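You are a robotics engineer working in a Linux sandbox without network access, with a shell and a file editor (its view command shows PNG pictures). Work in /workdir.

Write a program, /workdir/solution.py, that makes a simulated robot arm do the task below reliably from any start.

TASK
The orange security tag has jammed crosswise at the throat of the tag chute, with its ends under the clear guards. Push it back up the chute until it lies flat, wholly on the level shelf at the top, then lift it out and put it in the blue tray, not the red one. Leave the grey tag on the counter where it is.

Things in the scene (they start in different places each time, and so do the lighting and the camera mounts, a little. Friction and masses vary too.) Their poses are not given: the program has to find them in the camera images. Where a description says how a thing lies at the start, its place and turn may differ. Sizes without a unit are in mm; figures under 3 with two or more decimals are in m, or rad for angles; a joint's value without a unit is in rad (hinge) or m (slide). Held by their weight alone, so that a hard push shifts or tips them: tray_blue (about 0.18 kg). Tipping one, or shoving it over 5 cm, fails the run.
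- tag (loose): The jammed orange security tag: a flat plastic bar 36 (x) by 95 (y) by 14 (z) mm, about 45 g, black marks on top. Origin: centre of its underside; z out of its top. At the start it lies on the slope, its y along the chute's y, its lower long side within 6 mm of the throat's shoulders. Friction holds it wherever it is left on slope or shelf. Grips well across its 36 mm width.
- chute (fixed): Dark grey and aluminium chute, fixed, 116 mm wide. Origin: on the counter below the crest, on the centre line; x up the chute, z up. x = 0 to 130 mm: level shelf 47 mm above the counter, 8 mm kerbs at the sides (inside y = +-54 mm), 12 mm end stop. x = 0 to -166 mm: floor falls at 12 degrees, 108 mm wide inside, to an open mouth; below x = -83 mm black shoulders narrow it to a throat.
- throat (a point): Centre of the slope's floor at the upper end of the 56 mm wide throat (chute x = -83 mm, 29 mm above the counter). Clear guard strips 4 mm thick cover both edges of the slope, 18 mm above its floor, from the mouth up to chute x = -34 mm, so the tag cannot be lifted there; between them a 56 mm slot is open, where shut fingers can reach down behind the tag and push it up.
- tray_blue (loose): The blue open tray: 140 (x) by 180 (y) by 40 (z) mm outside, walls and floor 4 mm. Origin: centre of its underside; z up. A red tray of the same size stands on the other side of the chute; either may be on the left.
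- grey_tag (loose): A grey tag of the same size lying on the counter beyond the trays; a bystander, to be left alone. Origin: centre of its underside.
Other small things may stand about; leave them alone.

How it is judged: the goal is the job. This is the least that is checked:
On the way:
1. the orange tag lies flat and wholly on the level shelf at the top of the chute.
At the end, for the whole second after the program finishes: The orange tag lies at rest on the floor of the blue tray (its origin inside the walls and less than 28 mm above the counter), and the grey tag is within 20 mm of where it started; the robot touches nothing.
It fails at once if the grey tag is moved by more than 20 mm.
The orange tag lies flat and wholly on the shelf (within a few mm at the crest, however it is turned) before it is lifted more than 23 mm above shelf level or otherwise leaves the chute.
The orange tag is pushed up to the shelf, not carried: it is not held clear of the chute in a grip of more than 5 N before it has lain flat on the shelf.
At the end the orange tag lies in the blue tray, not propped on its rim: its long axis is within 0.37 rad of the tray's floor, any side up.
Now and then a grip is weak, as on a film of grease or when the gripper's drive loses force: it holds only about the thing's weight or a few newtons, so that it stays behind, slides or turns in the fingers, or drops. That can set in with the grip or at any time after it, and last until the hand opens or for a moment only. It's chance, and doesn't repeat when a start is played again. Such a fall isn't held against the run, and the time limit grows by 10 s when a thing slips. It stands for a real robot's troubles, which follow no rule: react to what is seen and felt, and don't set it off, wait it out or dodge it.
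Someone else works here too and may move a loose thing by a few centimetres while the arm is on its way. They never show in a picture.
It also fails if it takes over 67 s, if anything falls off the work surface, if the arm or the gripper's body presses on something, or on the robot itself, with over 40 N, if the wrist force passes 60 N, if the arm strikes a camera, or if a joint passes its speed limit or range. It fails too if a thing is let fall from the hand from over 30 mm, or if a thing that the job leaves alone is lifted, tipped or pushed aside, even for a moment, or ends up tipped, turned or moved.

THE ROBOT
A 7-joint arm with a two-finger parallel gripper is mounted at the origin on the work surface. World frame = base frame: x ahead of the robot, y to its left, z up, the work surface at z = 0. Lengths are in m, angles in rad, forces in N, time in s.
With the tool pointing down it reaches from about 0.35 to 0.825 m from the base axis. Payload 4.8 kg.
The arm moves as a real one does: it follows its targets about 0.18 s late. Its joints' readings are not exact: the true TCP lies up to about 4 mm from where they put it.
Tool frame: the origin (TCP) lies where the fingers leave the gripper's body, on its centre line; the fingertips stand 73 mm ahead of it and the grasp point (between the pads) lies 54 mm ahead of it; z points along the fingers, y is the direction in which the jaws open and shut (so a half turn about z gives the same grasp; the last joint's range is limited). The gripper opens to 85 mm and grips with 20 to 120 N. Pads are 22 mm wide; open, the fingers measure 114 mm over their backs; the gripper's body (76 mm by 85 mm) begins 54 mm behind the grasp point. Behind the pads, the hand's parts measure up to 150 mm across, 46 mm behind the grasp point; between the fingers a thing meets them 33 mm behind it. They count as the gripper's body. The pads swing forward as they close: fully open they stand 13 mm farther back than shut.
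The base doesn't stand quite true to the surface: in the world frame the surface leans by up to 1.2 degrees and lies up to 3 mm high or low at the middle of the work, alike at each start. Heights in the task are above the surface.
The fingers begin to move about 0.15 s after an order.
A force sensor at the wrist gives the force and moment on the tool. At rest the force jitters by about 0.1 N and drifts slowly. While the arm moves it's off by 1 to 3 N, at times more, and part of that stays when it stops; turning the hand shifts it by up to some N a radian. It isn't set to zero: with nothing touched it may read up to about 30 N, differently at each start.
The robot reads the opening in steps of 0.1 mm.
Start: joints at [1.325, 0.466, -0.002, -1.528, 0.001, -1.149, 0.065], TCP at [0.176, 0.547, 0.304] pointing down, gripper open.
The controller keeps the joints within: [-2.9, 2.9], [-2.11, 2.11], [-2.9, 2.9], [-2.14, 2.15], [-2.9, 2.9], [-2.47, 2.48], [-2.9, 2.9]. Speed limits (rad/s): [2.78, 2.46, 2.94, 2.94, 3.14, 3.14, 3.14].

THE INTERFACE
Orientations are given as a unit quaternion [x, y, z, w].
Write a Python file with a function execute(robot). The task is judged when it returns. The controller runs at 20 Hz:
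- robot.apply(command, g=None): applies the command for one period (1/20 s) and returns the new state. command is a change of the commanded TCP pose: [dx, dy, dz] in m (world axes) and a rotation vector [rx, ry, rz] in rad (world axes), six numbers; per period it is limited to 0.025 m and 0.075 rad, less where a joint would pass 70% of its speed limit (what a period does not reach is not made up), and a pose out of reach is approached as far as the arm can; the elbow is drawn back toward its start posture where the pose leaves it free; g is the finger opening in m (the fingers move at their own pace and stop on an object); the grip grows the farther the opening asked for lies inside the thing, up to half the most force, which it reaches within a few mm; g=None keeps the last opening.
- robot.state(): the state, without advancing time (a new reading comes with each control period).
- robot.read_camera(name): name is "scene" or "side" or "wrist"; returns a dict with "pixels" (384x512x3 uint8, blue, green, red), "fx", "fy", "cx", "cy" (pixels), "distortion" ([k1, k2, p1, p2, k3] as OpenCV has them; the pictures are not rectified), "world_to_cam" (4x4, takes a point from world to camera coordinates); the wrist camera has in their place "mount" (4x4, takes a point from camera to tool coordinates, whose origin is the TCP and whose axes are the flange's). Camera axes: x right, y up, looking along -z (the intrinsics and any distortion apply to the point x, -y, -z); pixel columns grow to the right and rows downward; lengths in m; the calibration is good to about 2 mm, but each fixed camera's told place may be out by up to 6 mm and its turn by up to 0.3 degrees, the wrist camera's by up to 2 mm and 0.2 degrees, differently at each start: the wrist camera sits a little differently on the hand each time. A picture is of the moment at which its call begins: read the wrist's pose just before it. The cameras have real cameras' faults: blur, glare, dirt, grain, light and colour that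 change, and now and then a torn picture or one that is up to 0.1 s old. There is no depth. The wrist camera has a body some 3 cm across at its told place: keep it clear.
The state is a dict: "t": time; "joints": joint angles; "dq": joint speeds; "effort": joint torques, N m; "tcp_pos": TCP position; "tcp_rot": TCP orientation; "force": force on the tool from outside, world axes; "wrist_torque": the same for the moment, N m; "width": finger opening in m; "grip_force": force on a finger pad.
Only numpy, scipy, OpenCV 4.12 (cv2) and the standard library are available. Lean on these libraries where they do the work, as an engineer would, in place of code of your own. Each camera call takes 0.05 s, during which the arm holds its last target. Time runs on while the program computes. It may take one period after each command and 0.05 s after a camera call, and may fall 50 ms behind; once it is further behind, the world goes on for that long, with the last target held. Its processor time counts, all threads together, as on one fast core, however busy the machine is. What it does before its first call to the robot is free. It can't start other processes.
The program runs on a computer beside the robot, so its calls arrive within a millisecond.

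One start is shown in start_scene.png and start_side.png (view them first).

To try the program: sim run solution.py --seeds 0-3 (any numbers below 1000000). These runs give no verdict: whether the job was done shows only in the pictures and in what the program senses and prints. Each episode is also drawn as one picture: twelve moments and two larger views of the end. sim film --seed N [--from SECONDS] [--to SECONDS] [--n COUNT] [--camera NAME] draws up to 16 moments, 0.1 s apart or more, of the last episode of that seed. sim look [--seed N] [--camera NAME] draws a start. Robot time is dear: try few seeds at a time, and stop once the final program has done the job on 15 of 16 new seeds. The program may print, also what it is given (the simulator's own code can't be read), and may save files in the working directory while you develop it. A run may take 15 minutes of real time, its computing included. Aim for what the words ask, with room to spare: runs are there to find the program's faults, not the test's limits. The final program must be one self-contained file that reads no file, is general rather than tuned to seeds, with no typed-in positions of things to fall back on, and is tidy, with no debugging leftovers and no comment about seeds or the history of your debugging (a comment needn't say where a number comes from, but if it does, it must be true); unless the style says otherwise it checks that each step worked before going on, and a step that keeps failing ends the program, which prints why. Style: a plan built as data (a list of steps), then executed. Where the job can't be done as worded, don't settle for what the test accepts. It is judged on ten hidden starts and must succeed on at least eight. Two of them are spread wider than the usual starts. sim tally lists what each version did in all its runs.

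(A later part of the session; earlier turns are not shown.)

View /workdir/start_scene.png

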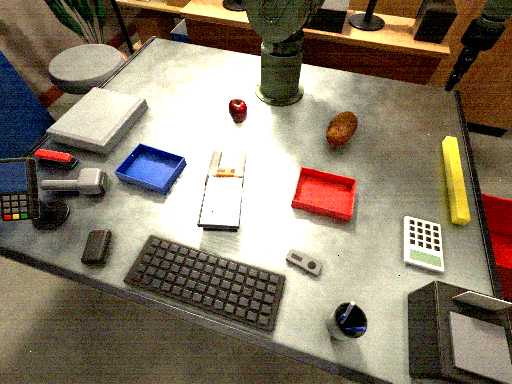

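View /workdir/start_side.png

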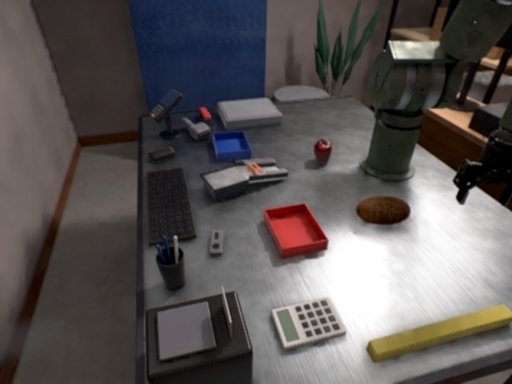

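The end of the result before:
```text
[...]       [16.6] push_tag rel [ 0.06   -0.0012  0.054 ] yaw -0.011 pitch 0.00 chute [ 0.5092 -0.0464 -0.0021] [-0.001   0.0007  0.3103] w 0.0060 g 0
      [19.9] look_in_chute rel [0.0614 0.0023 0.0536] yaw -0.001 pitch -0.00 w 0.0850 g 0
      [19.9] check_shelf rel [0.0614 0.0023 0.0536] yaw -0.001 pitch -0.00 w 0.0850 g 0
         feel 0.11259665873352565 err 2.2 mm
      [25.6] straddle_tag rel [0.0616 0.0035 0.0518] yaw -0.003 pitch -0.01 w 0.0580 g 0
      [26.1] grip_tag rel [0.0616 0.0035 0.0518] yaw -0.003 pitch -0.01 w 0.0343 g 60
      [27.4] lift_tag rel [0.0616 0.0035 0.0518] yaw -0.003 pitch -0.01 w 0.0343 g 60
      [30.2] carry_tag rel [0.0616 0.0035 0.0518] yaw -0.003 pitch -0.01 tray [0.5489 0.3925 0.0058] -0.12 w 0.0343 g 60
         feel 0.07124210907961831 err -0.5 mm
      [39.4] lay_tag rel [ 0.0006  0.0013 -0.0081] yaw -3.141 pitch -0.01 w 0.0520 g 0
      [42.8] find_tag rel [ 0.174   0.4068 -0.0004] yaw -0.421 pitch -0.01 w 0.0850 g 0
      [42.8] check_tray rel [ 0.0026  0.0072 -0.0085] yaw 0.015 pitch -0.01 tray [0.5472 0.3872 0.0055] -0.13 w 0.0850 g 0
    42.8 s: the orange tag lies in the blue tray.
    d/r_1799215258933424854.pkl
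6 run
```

```bash
cd /workdir; python3 - <<'E'
import pickle
L=pickle.load(open('d/r_1799215258933424854.pkl','rb'))
for n,t,s in L['log'][::12]:
    if s['t']>25: print(n,round(s['t'],1),t.round(3),s['joints'].round(2))
E
python3 vw.py spot,measure,look,carry d/r_1799215225379773845.pkl d/r_1799215223985055577.pkl d/r_1799215258933424854.pkl
```

View /workdir/d/m.png

```text
straddle_tag 25.5 [ 0.567 -0.024  0.118] [ 0.08  0.7  -0.06 -1.69  0.04 -0.75  1.26]
grip_tag 26.1 [ 0.567 -0.024  0.118] [ 0.07  0.7  -0.06 -1.69  0.04 -0.75  1.26]
lift_tag 26.7 [ 0.567 -0.024  0.134] [ 0.07  0.67 -0.06 -1.69  0.03 -0.78  1.27]
carry_tag 27.4 [ 0.567 -0.023  0.166] [ 0.07  0.64 -0.05 -1.68  0.03 -0.83  1.27]
carry_tag 28.0 [0.563 0.07  0.165] [ 0.17  0.62 -0.05 -1.67  0.03 -0.84  1.42]
carry_tag 28.6 [0.555 0.24  0.165] [ 0.43  0.66 -0.06 -1.6   0.05 -0.88  1.84]
carry_tag 29.2 [0.549 0.371 0.164] [ 0.63  0.75 -0.04 -1.42  0.05 -0.96  2.24]
carry_tag 29.8 [0.549 0.387 0.164] [ 0.67  0.79 -0.01 -1.35  0.03 -0.99  2.36]
lay_tag 30.6 [0.548 0.392 0.132] [ 0.66  0.8   0.01 -1.35 -0.   -0.99  2.38]
lay_tag 31.2 [0.548 0.393 0.123] [ 0.69  0.87  0.01 -1.33 -0.05 -0.98  2.41]
lay_tag 31.9 [0.548 0.393 0.123] [ 0.68  0.86  0.03 -1.33 -0.06 -0.98  2.42]
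lay_tag 32.5 [0.548 0.393 0.119] [ 0.66  0.85  0.06 -1.35 -0.1  -0.97  2.28]
lay_tag 33.1 [0.548 0.393 0.112] [ 0.6   0.83  0.16 -1.42 -0.2  -0.92  1.81]
lay_tag 33.7 [0.549 0.392 0.102] [ 0.5   0.8   0.29 -1.5  -0.32 -0.86  1.14]
lay_tag 34.3 [0.55  0.392 0.093] [ 0.41  0.79  0.41 -1.56 -0.41 -0.83  0.42]
lay_tag 34.9 [0.55  0.391 0.086] [ 0.35  0.79  0.49 -1.58 -0.45 -0.83 -0.18]
lay_tag 35.5 [0.55  0.391 0.085] [ 0.36  0.81  0.46 -1.57 -0.42 -0.83 -0.48]
lay_tag 36.1 [0.55  0.391 0.085] [ 0.42  0.82  0.38 -1.53 -0.34 -0.83 -0.54]
lay_tag 36.7 [0.55  0.391 0.082] [ 0.46  0.83  0.32 -1.51 -0.28 -0.82 -0.59]
lay_tag 37.3 [0.55  0.391 0.076] [ 0.5   0.84  0.26 -1.49 -0.23 -0.81 -0.62]
lay_tag 37.9 [0.55  0.391 0.073] [ 0.52  0.86  0.22 -1.47 -0.19 -0.81 -0.65]
lay_tag 38.5 [0.55  0.391 0.07 ] [ 0.54  0.87  0.19 -1.46 -0.16 -0.8  -0.67]
lay_tag 39.1 [0.55  0.391 0.073] [ 0.56  0.87  0.17 -1.45 -0.14 -0.8  -0.69]
find_tag 39.7 [0.55  0.391 0.107] [ 0.57  0.86  0.15 -1.44 -0.11 -0.83 -0.71]
find_tag 40.3 [0.54  0.387 0.168] [ 0.57  0.75  0.14 -1.41 -0.09 -0.95 -0.72]
find_tag 40.9 [0.496 0.37  0.207] [ 0.64  0.62  0.09 -1.52 -0.06 -0.99 -0.71]
find_tag 41.7 [0.498 0.369 0.207] [ 0.65  0.63  0.08 -1.52 -0.05 -1.   -0.71]
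find_tag 42.3 [0.566 0.361 0.207] [ 0.58  0.71  0.09 -1.38 -0.06 -1.06 -0.76]
```

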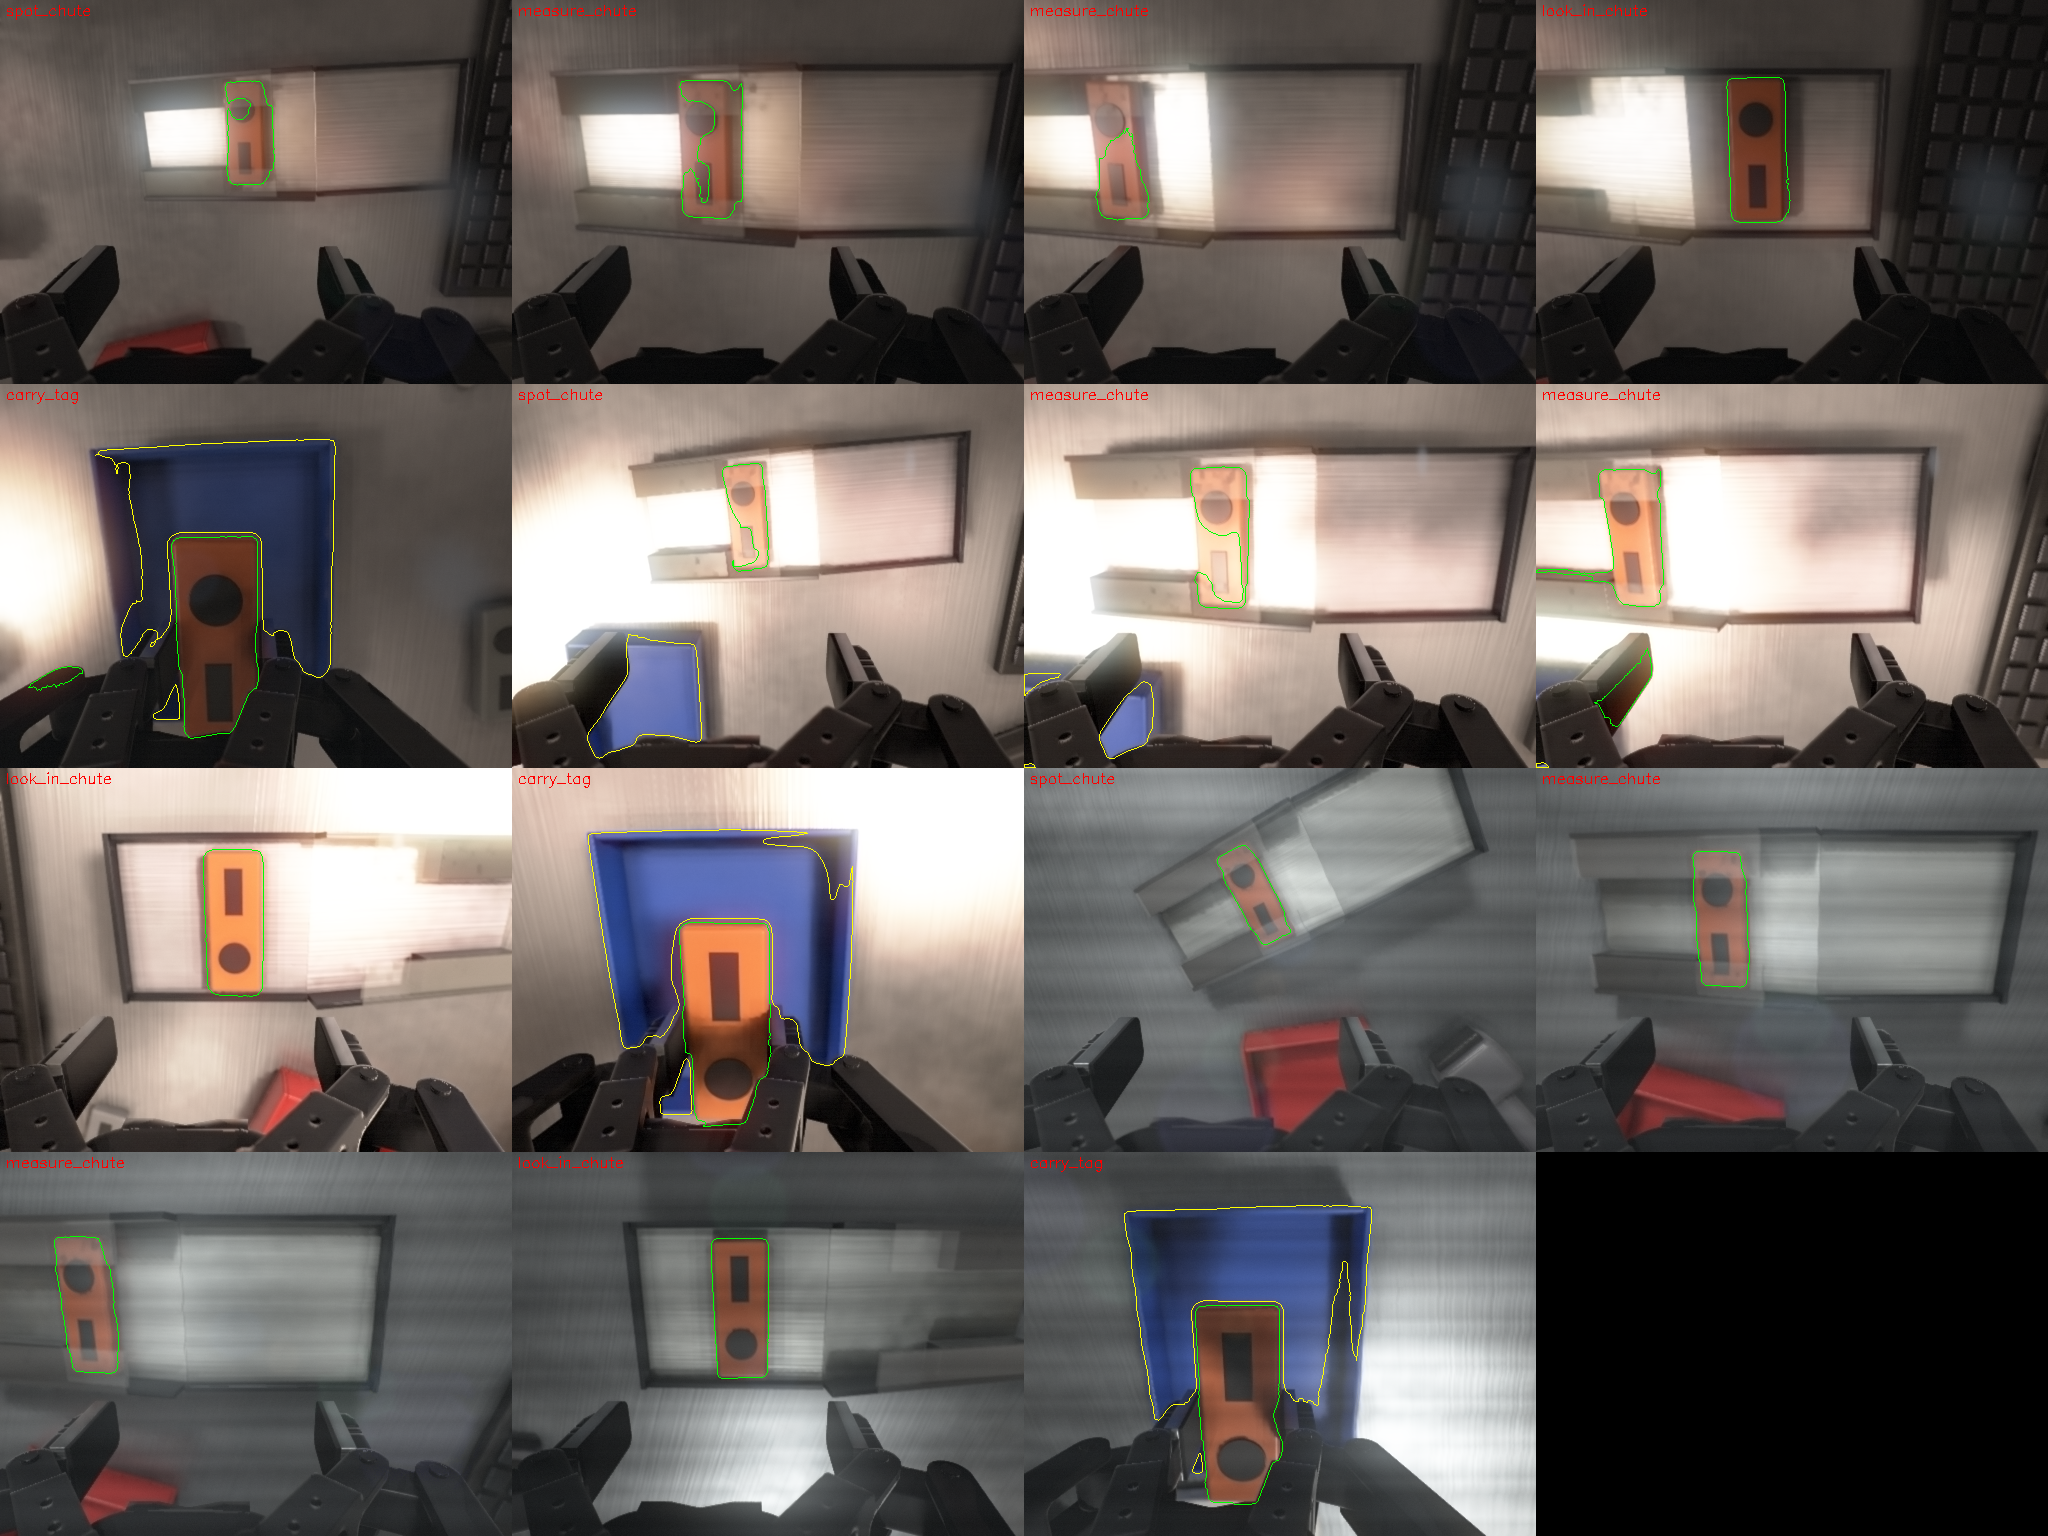

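```bash
cd /workdir; python3 - <<'E'
s=open('solution.py').read()
def rep(a,b):
    global s
    assert s.count(a)==1,a
    s=s.replace(a,b)
def block(a,b,new):
    global s
    i=s.index(a); j=s.index(b,i); s=s[:i]+new+s[j:]
rep("WRIST_RANGE = 2.4","WRIST_RANGE = 2.55")
rep('''Of the two such poses it takes the one that suits the wrist."""''','''Of the two such poses it takes the one that suits the last joint,
        but it never turns the hand round for a move that hardly changes that joint."""''')
rep('''            return abs(turn) + 0.2 * wrist + 10 * (wrist > WRIST_RANGE)
''','''            strained = wrist > WRIST_RANGE and abs(swing - turn) > 0.15
            return abs(turn) + 0.2 * wrist + 10 * strained
''')
rep("CARRY_Z = 0.085\n","VIEW_SHIFTS = (0.0, 0.035, -0.035)\nCARRY_Z = 0.085\n")
rep('''        self.holding = None

    @property''','''        self.holding = None
        self.attempt = 0

    @property''')
rep('''"""Take a wrist picture from above the point, which then shows clear of the open fingers."""''','''"""Take a wrist picture from above the point, which then shows clear of the open fingers.

        Each new attempt at a step looks from a different place, as glare moves with the camera."""
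        aside += VIEW_SHIFTS[self.attempt % len(VIEW_SHIFTS)]''')
rep('''        step = steps[action]
''','''        step = steps[action]
        job.arm.attempt = failures[action]
''')
rep("np.arange(-0.016, 0.017, 0.004), np.arange(-0.015, 0.016, 0.003), [-0.004]","np.arange(-0.04, 0.017, 0.004), np.arange(-0.015, 0.016, 0.003), [0]")
block('''        """Measure the chute from close by;''',"        fit = fit_chute(",'''        """Measure the chute, and the tag in it, from close by."""
        views = self.arm.stereo_look(self.chute([0.015, 0, SHELF_Z]), self.chute.yaw)
        grid = np.arange(-0.012, 0.013, 0.003)
        _, guess = search_chute(views[1], self.tag, np.arange(-0.075, 0.08, 0.025),
                                list(product(grid, grid, (-0.014, -0.007, 0, 0.007))))
''')
rep("shifts = np.array(list(shifts)) -","shifts = np.array(shifts) -")
block('''        """Fit the tag as lying on the chute's floor."""''',"        x, y, _ = rough.pos",'''        """Fit the tag as lying on the chute's floor, in the view that shows it best."""
        blob = tag_blob(views, self.tag.pos)
        rough = self.chute.inverse() * blob.pose
''')
rep("fit = fit_tag(found, self.chute * lying","fit = fit_tag([blob], self.chute * lying")
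rep('''def tag_blob(view, near):''','''def tag_blob(views, near):''')
rep("    found = blobs(view, view.orange_mask(), TAG_SIZE, near[2])\n","    found = [blob for view in views for blob in blobs(view, view.orange_mask(), TAG_SIZE, near[2])]\n")
rep("tag_blob(arm.look(), before.pos)","tag_blob([arm.look()], before.pos)")
rep("[tag_blob(view, near) for","[tag_blob([view], near) for")
rep('tag_blob(arm.look("scene"), near)','tag_blob([arm.look("scene"), arm.look("side")], near)')
rep("span.min() - 0.009","span.min() - 0.014")
rep("tinted = (hue > 0.14) &","tinted = (hue > 0.06) &")
open('solution.py','w').write(s)
E
python3 vw.py spot,measure,look d/r_1799215225379773845.pkl d/r_1799215223985055577.pkl d/r_1799215258933424854.pkl d/r_1799215231128700237.pkl; python3 t5.py; cp d/m.png d/m3.png; python3 vw.py spot,measure,look d/r_1799215225379773845.pkl d/r_1799215223985055577.pkl d/r_1799215258933424854.pkl d/r_1799215231128700237.pkl; sed -n '/^class Arm/,$p' solution.py
```

View /workdir/d/m.png

View /workdir/d/m3.png

```text
class Arm:
    """Straight, force-guarded moves of the tool, the fingers, and still pictures."""

    def __init__(self, robot):
        self.robot = robot
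        self.state = robot.state()
        self.target = self.pose
        self.holding = None
        self.attempt = 0

    @property
    def pose(self):
        return Pose(self.state["tcp_pos"], Rotation.from_quat(self.state["tcp_rot"]))

    def command(self, target, opening=None):
        """Send one period's target. While a width is being held, notice if it goes missing."""
        turn = (target.rot * self.target.rot.inv()).as_rotvec()
        self.state = self.robot.apply(np.r_[target.pos - self.target.pos, turn], opening)
        self.target = target
        if self.holding and self.state["width"] < self.holding - 0.007:
            self.holding = None
            raise TagLost("the tag slipped out of the fingers")

    def settle(self, slack=0.003):
        """Wait until the tool stands still within slack of its target, or for a second."""
        trail = []
        for _ in range(20):
            self.command(self.target)
            trail.append(self.state["tcp_pos"])
            if (len(trail) >= 4 and np.linalg.norm(trail[-1] - trail[-3]) < 0.0007
                    and np.abs(self.state["dq"]).max() < 0.04
                    and np.linalg.norm(trail[-1] - self.target.pos) < slack):
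                break

    def follow(self, path, limit, opening=None):
        """Send the targets in turn; back off and fail if the force changes by more than limit."""
        baseline = np.array(self.state["force"])
        for target in path:
            self.command(target, opening)
            push = self.state["force"] - baseline
            if np.linalg.norm(push) > limit:
                away = self.pose.pos + 0.005 * push / np.linalg.norm(push) - self.target.pos
                for _ in range(2):
                    self.command(self.target.shifted(np.clip(away / 2, -0.014, 0.014)))
                self.settle()
                raise StepFailed("the hand bumped into something")

    def move(self, goal, speed=0.3, opening=None, limit=2 * BUMP_FORCE, settle=True):
        """Move straight to the goal, easing in and out; speed is the mean speed at most."""
        start = self.target
        shift, turn = goal.pos - start.pos, (goal.rot * start.rot.inv()).as_rotvec()
        distance = np.linalg.norm(shift)
        duration = max(distance / speed, 2.4 * np.sqrt(distance), np.linalg.norm(turn) / 0.9, 0.15)
        clock = np.linspace(0, 1, int(np.ceil(duration / PERIOD)) + 1)[1:]
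        self.follow((Pose(start.pos + s * shift, Rotation.from_rotvec(s * turn) * start.rot)
                     for s in clock ** 2 * (3 - 2 * clock)), limit, opening)
        if settle:
            self.settle()

    def arrives(self, goal, **how):
        """Move through free space, making up for any shortfall; say if the goal was reached."""
        for _ in range(2):
            self.move(goal, **how)
            if (np.linalg.norm(self.pose.pos - goal.pos) < 0.005
                    and (self.pose.rot * goal.rot.inv()).magnitude() < 0.03):
                return True
            self.target = self.pose
        return False

    def reach(self, goal, **how):
        if not self.arrives(goal, **how):
            raise StepFailed("the arm cannot reach the pose it needs")

    def rise_to(self, z):
        if self.target.pos[2] < z - 0.002:
            self.move(self.target.at_height(z), limit=np.inf, settle=False)

    def feel_down(self, expected_z, overrun, lift):
        """Creep down for a contact expected at the TCP height expected_z, or up to overrun lower.

        Returns the TCP's height at the contact, and ends `lift` above it; None if there is none.
        The arm is stiff, so only a slow approach keeps the touch light."""
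        baseline = self.state["force"][2]
        while self.target.pos[2] > expected_z - overrun - 0.002:
            speed = CREEP_SPEED if self.target.pos[2] > expected_z + 0.005 else TOUCH_SPEED
            self.command(self.target.shifted(-speed * PERIOD * UP))
            push = self.state["force"][2] - baseline
            if push > TOUCH_FORCE:
                z = self.pose.pos[2]
                self.command(self.target.at_height(z + lift))
                self.settle(slack=0.0025)
                return z
            baseline += 0.05 * push
        return None

    def set_fingers(self, opening):
        """Order an opening and wait until the fingers stand still."""
        self.holding = None
        widths = []
        while len(widths) < 40 and (len(widths) < 7 or np.ptp(widths[-3:]) > 0.0004):
            self.command(self.target, opening)
            widths.append(self.state["width"])

    def tool_over(self, tips, yaw, pitch=0.0, reach=TIP_SHUT):
        """The tool pose with the fingertips at `tips` and the jaws along the x axis of a frame
        with this yaw and pitch. Of the two such poses it takes the one that suits the last joint,
        but it never turns the hand round for a move that hardly changes that joint."""
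        frame = make_pose(tips, yaw, pitch).rot
        options = [frame * Rotation.from_euler("ZX", [side * np.pi / 2, np.pi]) for side in (1, -1)]
        now = self.target
        swing = wrap(np.arctan2(tips[1], tips[0]) - np.arctan2(now.pos[1], now.pos[0]))

        def effort(rot):
            turn = (rot * now.rot.inv()).as_rotvec()[2]
            wrist = abs(self.state["joints"][6] + swing - turn)
            strained = wrist > WRIST_RANGE and abs(swing - turn) > 0.15
            return abs(turn) + 0.2 * wrist + 10 * strained

        rot = min(options, key=effort)
        return Pose(tips - rot.apply(reach * UP), rot)

    def look(self, camera="wrist"):
        """The median of three pictures, which drops a torn one and most of the grain."""
        self.state = self.robot.state()
        tool = self.pose if camera == "wrist" else None
        shots = [self.robot.read_camera(camera) for _ in range(3)]
        a, b, c = (shot["pixels"] for shot in shots)
        pixels = np.maximum(np.minimum(a, b), np.minimum(np.maximum(a, b), c))
        return View({**shots[0], "pixels": pixels}, tool)

    def look_at(self, point, yaw, aside=0.0, height=LOOK_HEIGHT):
        """Take a wrist picture from above the point, which then shows clear of the open fingers.

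        Each new attempt at a step looks from a different place, as glare moves with the camera."""
        aside += VIEW_SHIFTS[self.attempt % len(VIEW_SHIFTS)]
        goal = self.tool_over(point, yaw, reach=height)
        goal = goal.shifted(goal.axes @ [-0.03, aside, 0])
        self.rise_to(min(goal.pos[2], TIP_SHUT + CARRY_Z))
        self.arrives(goal, opening=OPEN)
        return self.look()

    def stereo_look(self, point, yaw):
        return [self.look_at(point, yaw, aside) for aside in (-0.05, 0.02)]


# ---------------------------------------------------------------- the steps

class Job:
    """The steps of the plan, and what has been learnt about the scene."""

    def __init__(self, robot):
        self.arm = Arm(robot)
        self.chute = self.tray = self.tag = None
        self.tag_size = TAG_SIZE
        self.in_hand = None
        self.places = []

    def find_tray(self):
        """Find the blue tray with the fixed cameras; return their views."""
        views = [self.arm.look("scene"), self.arm.look("side")]
        tray = sight_tray(views, View.blue_mask)
        if tray is None:
            raise StepFailed("the fixed cameras show no blue tray")
        self.tray = tray
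        return views

    def survey(self):
        """List the places where the tag may be, likeliest first: the orange patches, and, as the
        chute stands between the trays, the point midway between them."""
        views = self.find_tray()
        doubts = [(blob.misfit, blob.pose.pos) for view in views
                  for blob in blobs(view, view.orange_mask(), TAG_SIZE, JAM_Z)]
        red_tray = sight_tray(views, View.red_mask)
        if red_tray:
            middle = self.tray.shifted((red_tray.pos - self.tray.pos) / 2).at_height(JAM_Z).pos
            doubts = [(doubt + np.linalg.norm(place - middle) / 0.1, place)
                      for doubt, place in doubts + [(2.5, middle)]]
        self.places = []
        for _, place in sorted(doubts, key=lambda pair: pair[0]):
            if all(np.linalg.norm(place - listed) > 0.04 for listed in self.places):
                self.places.append(place)
        if not self.places:
            raise StepFailed("the fixed cameras show no orange tag")

    def spot_chute(self):
        """Look down on the next listed place for an orange patch with the shelf beside it."""
        place = self.places.pop(0)
        self.places.append(place)
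        view = self.arm.look_at(place, np.arctan2(place[1], place[0]), height=SEARCH_HEIGHT)
        turns = np.add.outer((0, np.pi), np.arange(-0.21, 0.22, 0.03)).ravel()
        shifts = list(product(np.arange(-0.04, 0.017, 0.004), np.arange(-0.015, 0.016, 0.003), [0]))
        found = [search_chute(view, blob.pose, turns, shifts)
                 for blob in blobs(view, view.orange_mask(), TAG_SIZE, JAM_Z)[:3]]
        score, chute = max(found, key=lambda result: result[0], default=(0, None))
        if score < 0.15:
            raise StepFailed("no chute with an orange tag shows here")
        self.chute = chute
        self.tag = make_pose(chute([JAM_X, 0, JAM_Z]), chute.yaw)

    def measure_chute(self):
        """Measure the chute, and the tag in it, from close by."""
        views = self.arm.stereo_look(self.chute([0.015, 0, SHELF_Z]), self.chute.yaw)
        grid = np.arange(-0.012, 0.013, 0.003)
        _, guess = search_chute(views[1], self.tag, np.arange(-0.075, 0.08, 0.025),
                                list(product(grid, grid, (-0.014, -0.007, 0, 0.007))))
        fit = fit_chute(views, guess)
        if fit.agreement < 0.45:
            raise StepFailed("the chute's edges do not match its shape")
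        self.chute = fit.pose
        self.measure_tag_in_chute(views)

    def measure_tag_in_chute(self, views):
        """Fit the tag as lying on the chute's floor, in the view that shows it best."""
        blob = tag_blob(views, self.tag.pos)
        rough = self.chute.inverse() * blob.pose
        x, y, _ = rough.pos
        tilt = Rotation.from_rotvec([0, -SLOPE * (x < 0), 0])
        lying = Pose([x, y, floor_z(x) + TAG_SIZE[2] / 2], tilt * make_pose(rough.pos, rough.yaw).rot)
        fit = fit_tag([blob], self.chute * lying, [0.02, 0.02, 0.001, 0.01, 0.01, 0.2])
        if fit.agreement < 0.4:
            raise StepFailed("the tag does not lie flat in the chute")
        self.tag = fit.pose

    def push_tag(self):
        """Lower the fingers behind the tag, find the floor by touch, and push along it.

        The fingers push with their flat edges: their backs have a step that would ride onto the
        tag. They stand a little apart, which keeps the tag from turning."""
        arm = self.arm
        tag = self.chute.inverse() * self.tag
        span = tag(box_corners(TAG_SIZE))[:, 0]
        start_x = span.min() - 0.014
        end_x = PUSH_TO_X - np.ptp(span) / 2
        y = np.clip(tag.pos[1], -0.004, 0.004)

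        def tool_at(x, clearance):
            """The tool pose with the fingers' leading edge at x, that far above the floor."""
            tips = self.chute([x - PAD_WIDTH / 2, y, floor_z(x) + clearance])
            return arm.tool_over(tips, self.chute.yaw + np.pi / 2)

        arm.reach(tool_at(start_x, GUARD_TOP + 0.025), opening=PUSH_OPENING)
        if arm.state["width"] > PUSH_OPENING + 0.002:
            arm.set_fingers(PUSH_OPENING)
        arm.move(tool_at(start_x, 0.010), speed=0.04, limit=BUMP_FORCE)
        expected_z = tool_at(start_x, 0).pos[2]
        felt_z = arm.feel_down(expected_z, 0.010, lift=PUSH_CLEARANCE)
        if felt_z is None or felt_z > expected_z + 0.008:
            raise StepFailed("the chute's floor was not felt where it was seen")
        self.chute = self.chute.shifted((felt_z - expected_z) * UP)
        stations = np.linspace(start_x, end_x, int(abs(end_x - start_x) / PUSH_SPEED / PERIOD) + 2)
        arm.follow((tool_at(x, PUSH_CLEARANCE) for x in stations), BUMP_FORCE)
        arm.settle()
        arm.move(tool_at(end_x - 0.010, PUSH_CLEARANCE + 0.003), settle=False)
        self.tag = Pose(self.chute([PUSH_TO_X, y, SHELF_Z + TAG_SIZE[2] / 2]), self.tag.rot)

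    def look_in_chute(self):
        self.measure_tag_in_chute([self.arm.look_at(self.tag.pos, self.chute.yaw)])

    def check_shelf(self):
        """See that the tag lies flat and wholly on the shelf."""
        x, _, z = (self.chute.inverse() * self.tag)(box_corners(TAG_SIZE)).T
        if x.min() < 0.005 or z.max() > SHELF_Z + TAG_SIZE[2] + 0.006:
            raise StepFailed("the tag is not yet flat and wholly on the shelf")

    def choose_grasp(self):
        """A tool pose and opening for gripping across the tag with the fingers clear of the chute
        and the tray's walls, as near the tag's middle as that allows."""
        tag, size = self.tag, self.tag_size
        pitch = np.clip(tag.pitch, -MAX_PITCH, MAX_PITCH)
        options = []
        for along, gap in product((0, 0.012, -0.012, 0.024, -0.024), (0.022, 0.012)):
            opening = size[0] + gap
            tips = tag([0, along, max(size[2] / 2 - 0.018, -size[2] / 2)])
            tool = self.arm.tool_over(tips, tag.yaw, pitch, tip_reach(opening))
            across = np.linspace(opening / 2 - 0.001, opening / 2 + FINGER_THICKNESS, 6)
            points = tool(list(product(np.linspace(-1, 1, 9) * (PAD_WIDTH / 2 + 0.002),
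                                       np.r_[across, -across], [tip_reach(opening)])))
            tops = np.maximum(chute_top(self.chute, points), rim_top(self.tray, points))
            options.append((np.sum(tops > points[:, 2] + 0.005), tool, opening))
        return min(options, key=lambda option: option[0])[1:]

    def straddle_tag(self):
        """Come down round the tag, feel for what it lies on, and stop just above that."""
        arm = self.arm
        for _ in range(3):
            tool, opening = self.choose_grasp()
            arm.reach(tool.shifted(0.045 * UP), opening=opening)
            before = self.tag
            blob = tag_blob([arm.look()], before.pos)
            self.tag = fit_tag([blob], before, [0.02, 0.02, 0.001, 0.01, 0.01, 0.3], self.tag_size).pose
            if np.linalg.norm(self.tag.pos - before.pos) < 0.006:
                break
        else:
            raise StepFailed("the tag is not where it was measured to be")
        tool, opening = self.choose_grasp()
        arm.move(tool.shifted(0.019 * UP), opening=opening, limit=BUMP_FORCE)
        swing = tip_reach(self.tag_size[0]) - tip_reach(opening)
        felt_z = arm.feel_down(tool.pos[2], 0.005, lift=swing + 0.002)
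        if felt_z is None:
            arm.move(tool.shifted(swing * UP))
        elif felt_z > tool.pos[2] + 0.009:
            raise StepFailed("a finger came down on something beside the tag")

    def grip_tag(self):
        """Close on the tag, which the jaws centre and square between them."""
        arm = self.arm
        arm.set_fingers(max(self.tag_size[0] - 0.016, 0.0))
        width, force = arm.state["width"], arm.state["grip_force"]
        if abs(width - self.tag_size[0]) > 0.006:
            raise StepFailed(f"the fingers closed to {width * 1000:.0f} mm, not the tag's width")
        if force < FIRM_GRIP:
            arm.set_fingers(self.tag_size[0] + 0.016)
            raise WeakGrip(f"the grip is only {force:.0f} N")
        arm.holding = width
        held = arm.pose.inverse() * self.tag
        length = held.axes[:, 1] * [1, 0, 1]
        jaws = np.sign(held.axes[1, 0]) * np.array([0, 1, 0])
        rot, _ = Rotation.align_vectors([jaws, length / np.linalg.norm(length)], np.eye(3)[:2])
        self.in_hand = Pose(held.pos * [1, 0, 1], rot)

    def measure_in_hand(self, view):
        """Update how the tag sits in the fingers, if the picture shows it there.

        Returns how far its ends have moved in them."""
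        tool, before = self.arm.pose, self.in_hand
        centre = view.project((tool * before).pos).tolist()
        outlines = [outline for outline in contours(view.orange_mask()) if cv2.contourArea(outline) > 1500
                    and cv2.pointPolygonTest(outline, centre, True) > -60]
        if not outlines:
            return 0.0
        fits = [fit_silhouette([(view, max(outlines, key=cv2.contourArea))],
                               box_corners(self.tag_size, TAG_BEVEL),
                               (tool * before).adjusted([0, 0, 0, turn, 0, 0]),
                               [0.002, 0.01, 0.003, 0.2, 0.01, 0.01]) for turn in (0, -0.5, 0.5)]
        fit = min(fits, key=lambda fit: fit.cost)
        now = tool.inverse() * fit.pose
        if fit.agreement > 0.6 and np.linalg.norm(now.pos - before.pos) < 0.04:
            self.in_hand = now
        ends = np.outer((-0.5, 0.5), self.tag_size * [0, 1, 0])
        return np.linalg.norm(self.in_hand(ends) - before(ends), axis=1).max()

    def lowest_point(self, tool):
        """Height of the lowest point of the held tag and the fingertips with the tool so posed."""
        tips = tool(np.outer((-0.5, 0.5), [PAD_WIDTH, 0, 0]) + tip_reach(self.tag_size[0]) * UP)
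        return np.r_[(tool * self.in_hand)(box_corners(self.tag_size)), tips][:, 2].min()

    def raised(self, tool, z):
        """The tool pose moved up or down to put the lowest point of what it carries at z."""
        return tool.shifted((z - self.lowest_point(tool)) * UP)

    def lift_tag(self):
        """Lift the tag; if it shifts in the fingers or the grip fades, put it back for a new grip."""
        arm = self.arm
        start = arm.target
        rest_z = self.lowest_point(start)
        arm.move(start.shifted(0.016 * UP), speed=0.04)
        shifted = self.measure_in_hand(arm.look()) > 0.010
        if shifted or arm.state["grip_force"] < FIRM_GRIP:
            down = self.raised(start, rest_z)
            arm.move(down.at_height(min(down.pos[2] + 0.006, arm.target.pos[2])), speed=0.03)
            arm.feel_down(down.pos[2], 0.005, lift=0.001)
            self.let_go()
            if shifted:
                raise StepFailed("the tag shifted in the fingers")
            arm.move(start)
            raise WeakGrip("the grip faded")
        arm.rise_to(self.raised(arm.target, CARRY_Z).pos[2])

    def tool_in_tray(self, z):
        """The tool pose that holds the tag level over the tray's middle, its lowest point at z."""
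        arm = self.arm
        tool = arm.tool_over(self.tray.pos, self.tray.yaw)
        slant = (tool * self.in_hand).axes[:, 1]
        droop = np.arctan(slant[2] / (slant @ tool.axes[:, 0]))
        tool = tool.adjusted([0, 0, 0, 0, -np.clip(droop, -MAX_PITCH, MAX_PITCH), 0])
        return self.raised(tool.shifted(self.tray.pos - (tool * self.in_hand).pos), z)

    def measure_tray(self, view):
        """Update the tray's pose from a wrist picture; return how far that moves it."""
        patches = [outline for outline in contours(view.blue_mask()) if cv2.contourArea(outline) > 800
                   and np.linalg.norm(view.on_plane(outline, self.tray.pos[2]).mean(0) - self.tray.pos) < 0.14]
        if not patches:
            raise StepFailed("the blue tray is not in view")
        starts = [(0, 0), (0.025, 0.025), (0.025, -0.025), (-0.025, 0.025), (-0.025, -0.025)]
        for x, y in starts:
            guess = make_pose(self.tray([x, y, 0]), self.tray.yaw)
            fit = fit_silhouette([(view, np.concatenate(patches))], box_corners(TRAY_SIZE), guess,
                                 [0.03, 0.03, 0.008, 0.01, 0.01, 0.3])
            if fit.agreement > 0.65:
                moved = np.linalg.norm((fit.pose.pos - self.tray.pos)[:2])
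                self.tray = fit.pose
                return moved
        raise StepFailed("the blue patch does not match the tray's shape")

    def carry_tag(self):
        """Bring the tag over the tray, looking at both until the tray is where it is expected."""
        arm = self.arm
        arm.rise_to(self.raised(arm.target, CARRY_Z).pos[2])
        for _ in range(3):
            arm.reach(self.tool_in_tray(CARRY_Z), speed=0.2)
            view = arm.look()
            self.measure_in_hand(view)
            if self.measure_tray(view) < 0.012:
                return
        raise StepFailed("the tray is not where it was measured to be")

    def lay_tag(self):
        """Lower the tag until it is felt to stand on the tray's floor, then let go."""
        arm = self.arm
        rim = self.tray.pos[2] + TRAY_SIZE[2] / 2
        floor = rim - TRAY_SIZE[2] + TRAY_WALL
        arm.move(self.tool_in_tray(rim + 0.015), limit=BUMP_FORCE)
        view = arm.look()
        self.measure_in_hand(view)
        if self.measure_tray(view) > 0.012:
            raise StepFailed("the tray has moved")
        arm.move(self.tool_in_tray(floor + 0.013), speed=0.04, limit=BUMP_FORCE)
        if arm.feel_down(self.tool_in_tray(floor).pos[2], 0.011, lift=0.002) is None:
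            raise StepFailed("the tray's floor was not felt")
        self.let_go()

    def let_go(self):
        arm = self.arm
        self.tag = arm.pose * self.in_hand
        self.in_hand = None
        arm.set_fingers(self.tag_size[0] + 0.016)

    def find_tag(self):
        """Measure the tag however it has come to lie, starting where it was last known to be."""
        arm = self.arm
        if self.in_hand:
            self.tag, self.in_hand = arm.pose * self.in_hand, None
        if arm.state["width"] < self.tag_size[0] + 0.01:
            arm.set_fingers(self.tag_size[0] + 0.016)
        yaw = arm.target.yaw + np.pi / 2
        near = self.tag.at_height(SHELF_Z).pos
        for _ in range(3):
            views = arm.stereo_look(near, yaw)
            try:
                found = [tag_blob([view], near) for view in views]
            except StepFailed:
                near = tag_blob([arm.look("scene"), arm.look("side")], near).pose.pos
                continue
            centre = triangulate(found)
            if np.linalg.norm((centre - near)[:2]) < 0.04:
                break
            near = np.array([*centre[:2], SHELF_Z])
        else:
            raise StepFailed("the orange tag is not to be found")
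        fits = [(fit_tag(found, make_pose(centre, found[0].pose.yaw, pitch),
                         [0.02, 0.02, 0.02, 0.3, 0.05, 0.2], size), size)
                for size, pitch in product((TAG_SIZE, TAG_SIZE[::-1]), (0, -0.6, 0.6))]
        fit, size = min(fits, key=lambda pair: pair[0].cost)
        if fit.agreement < 0.55:
            raise StepFailed("the orange patch does not match the tag's shape")
        self.tag, self.tag_size = fit.pose, size
        if np.linalg.norm(self.tag.pos - self.tray.pos) < 0.13:
            self.measure_tray(views[1])

    def check_tray(self):
        """See that the tag lies on the blue tray's floor."""
        tag = self.tray.inverse() * self.tag
        inside = np.all(np.abs(tag(box_corners(self.tag_size))[:, :2]) < TRAY_SIZE[:2] / 2)
        height = tag.pos[2] - self.tag_size[2] / 2 + TRAY_SIZE[2] / 2 - TRAY_WALL
        if not inside or height > 0.012 or abs(tag.pitch) > 0.25:
            raise StepFailed("the tag does not lie on the blue tray's floor")


# ---------------------------------------------------------------- the plan

# After a step comes `then` (None: done); after its failure `otherwise`, unless it has failed
# `tries` times. The mishaps in DETOURS lead to the same step wherever they happen.
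Step = namedtuple("Step", "action then otherwise tries")

PLAN = [
    Step(Job.survey, then=Job.spot_chute, otherwise=Job.survey, tries=4),
    Step(Job.spot_chute, then=Job.measure_chute, otherwise=Job.spot_chute, tries=6),
    Step(Job.measure_chute, then=Job.push_tag, otherwise=Job.spot_chute, tries=4),
    Step(Job.push_tag, then=Job.look_in_chute, otherwise=Job.look_in_chute, tries=3),
    Step(Job.look_in_chute, then=Job.check_shelf, otherwise=Job.look_in_chute, tries=3),
    Step(Job.check_shelf, then=Job.straddle_tag, otherwise=Job.push_tag, tries=4),
    Step(Job.straddle_tag, then=Job.grip_tag, otherwise=Job.find_tag, tries=4),
    Step(Job.grip_tag, then=Job.lift_tag, otherwise=Job.find_tag, tries=4),
    Step(Job.lift_tag, then=Job.carry_tag, otherwise=Job.find_tag, tries=4),
    Step(Job.carry_tag, then=Job.lay_tag, otherwise=Job.find_tray, tries=4),
    Step(Job.lay_tag, then=Job.find_tag, otherwise=Job.carry_tag, tries=4),
    Step(Job.find_tag, then=Job.check_tray, otherwise=Job.find_tag, tries=3),
    Step(Job.check_tray, then=None, otherwise=Job.straddle_tag, tries=6),
    # Reached only after a failure.
    Step(Job.find_tray, then=Job.carry_tag, otherwise=Job.carry_tag, tries=4),
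]
DETOURS = {TagLost: Job.find_tag, WeakGrip: Job.grip_tag}


def execute(robot):
    job, failures = Job(robot), Counter()
    steps = {step.action: step for step in PLAN}
    action = PLAN[0].action
    while action:
        step = steps[action]
        job.arm.attempt = failures[action]
        try:
            action(job)
            action = step.then
        except StepFailed as failure:
            failures[action] += 1
            print(f"{robot.state()['t']:.1f} s, {action.__name__}: {failure}")
            if failures[action] >= step.tries:
                print(f"Stopped: {action.__name__} failed {step.tries} times.")
                return
            action = DETOURS.get(type(failure), step.otherwise)
    print(f"{robot.state()['t']:.1f} s: the orange tag lies in the blue tray.")
```

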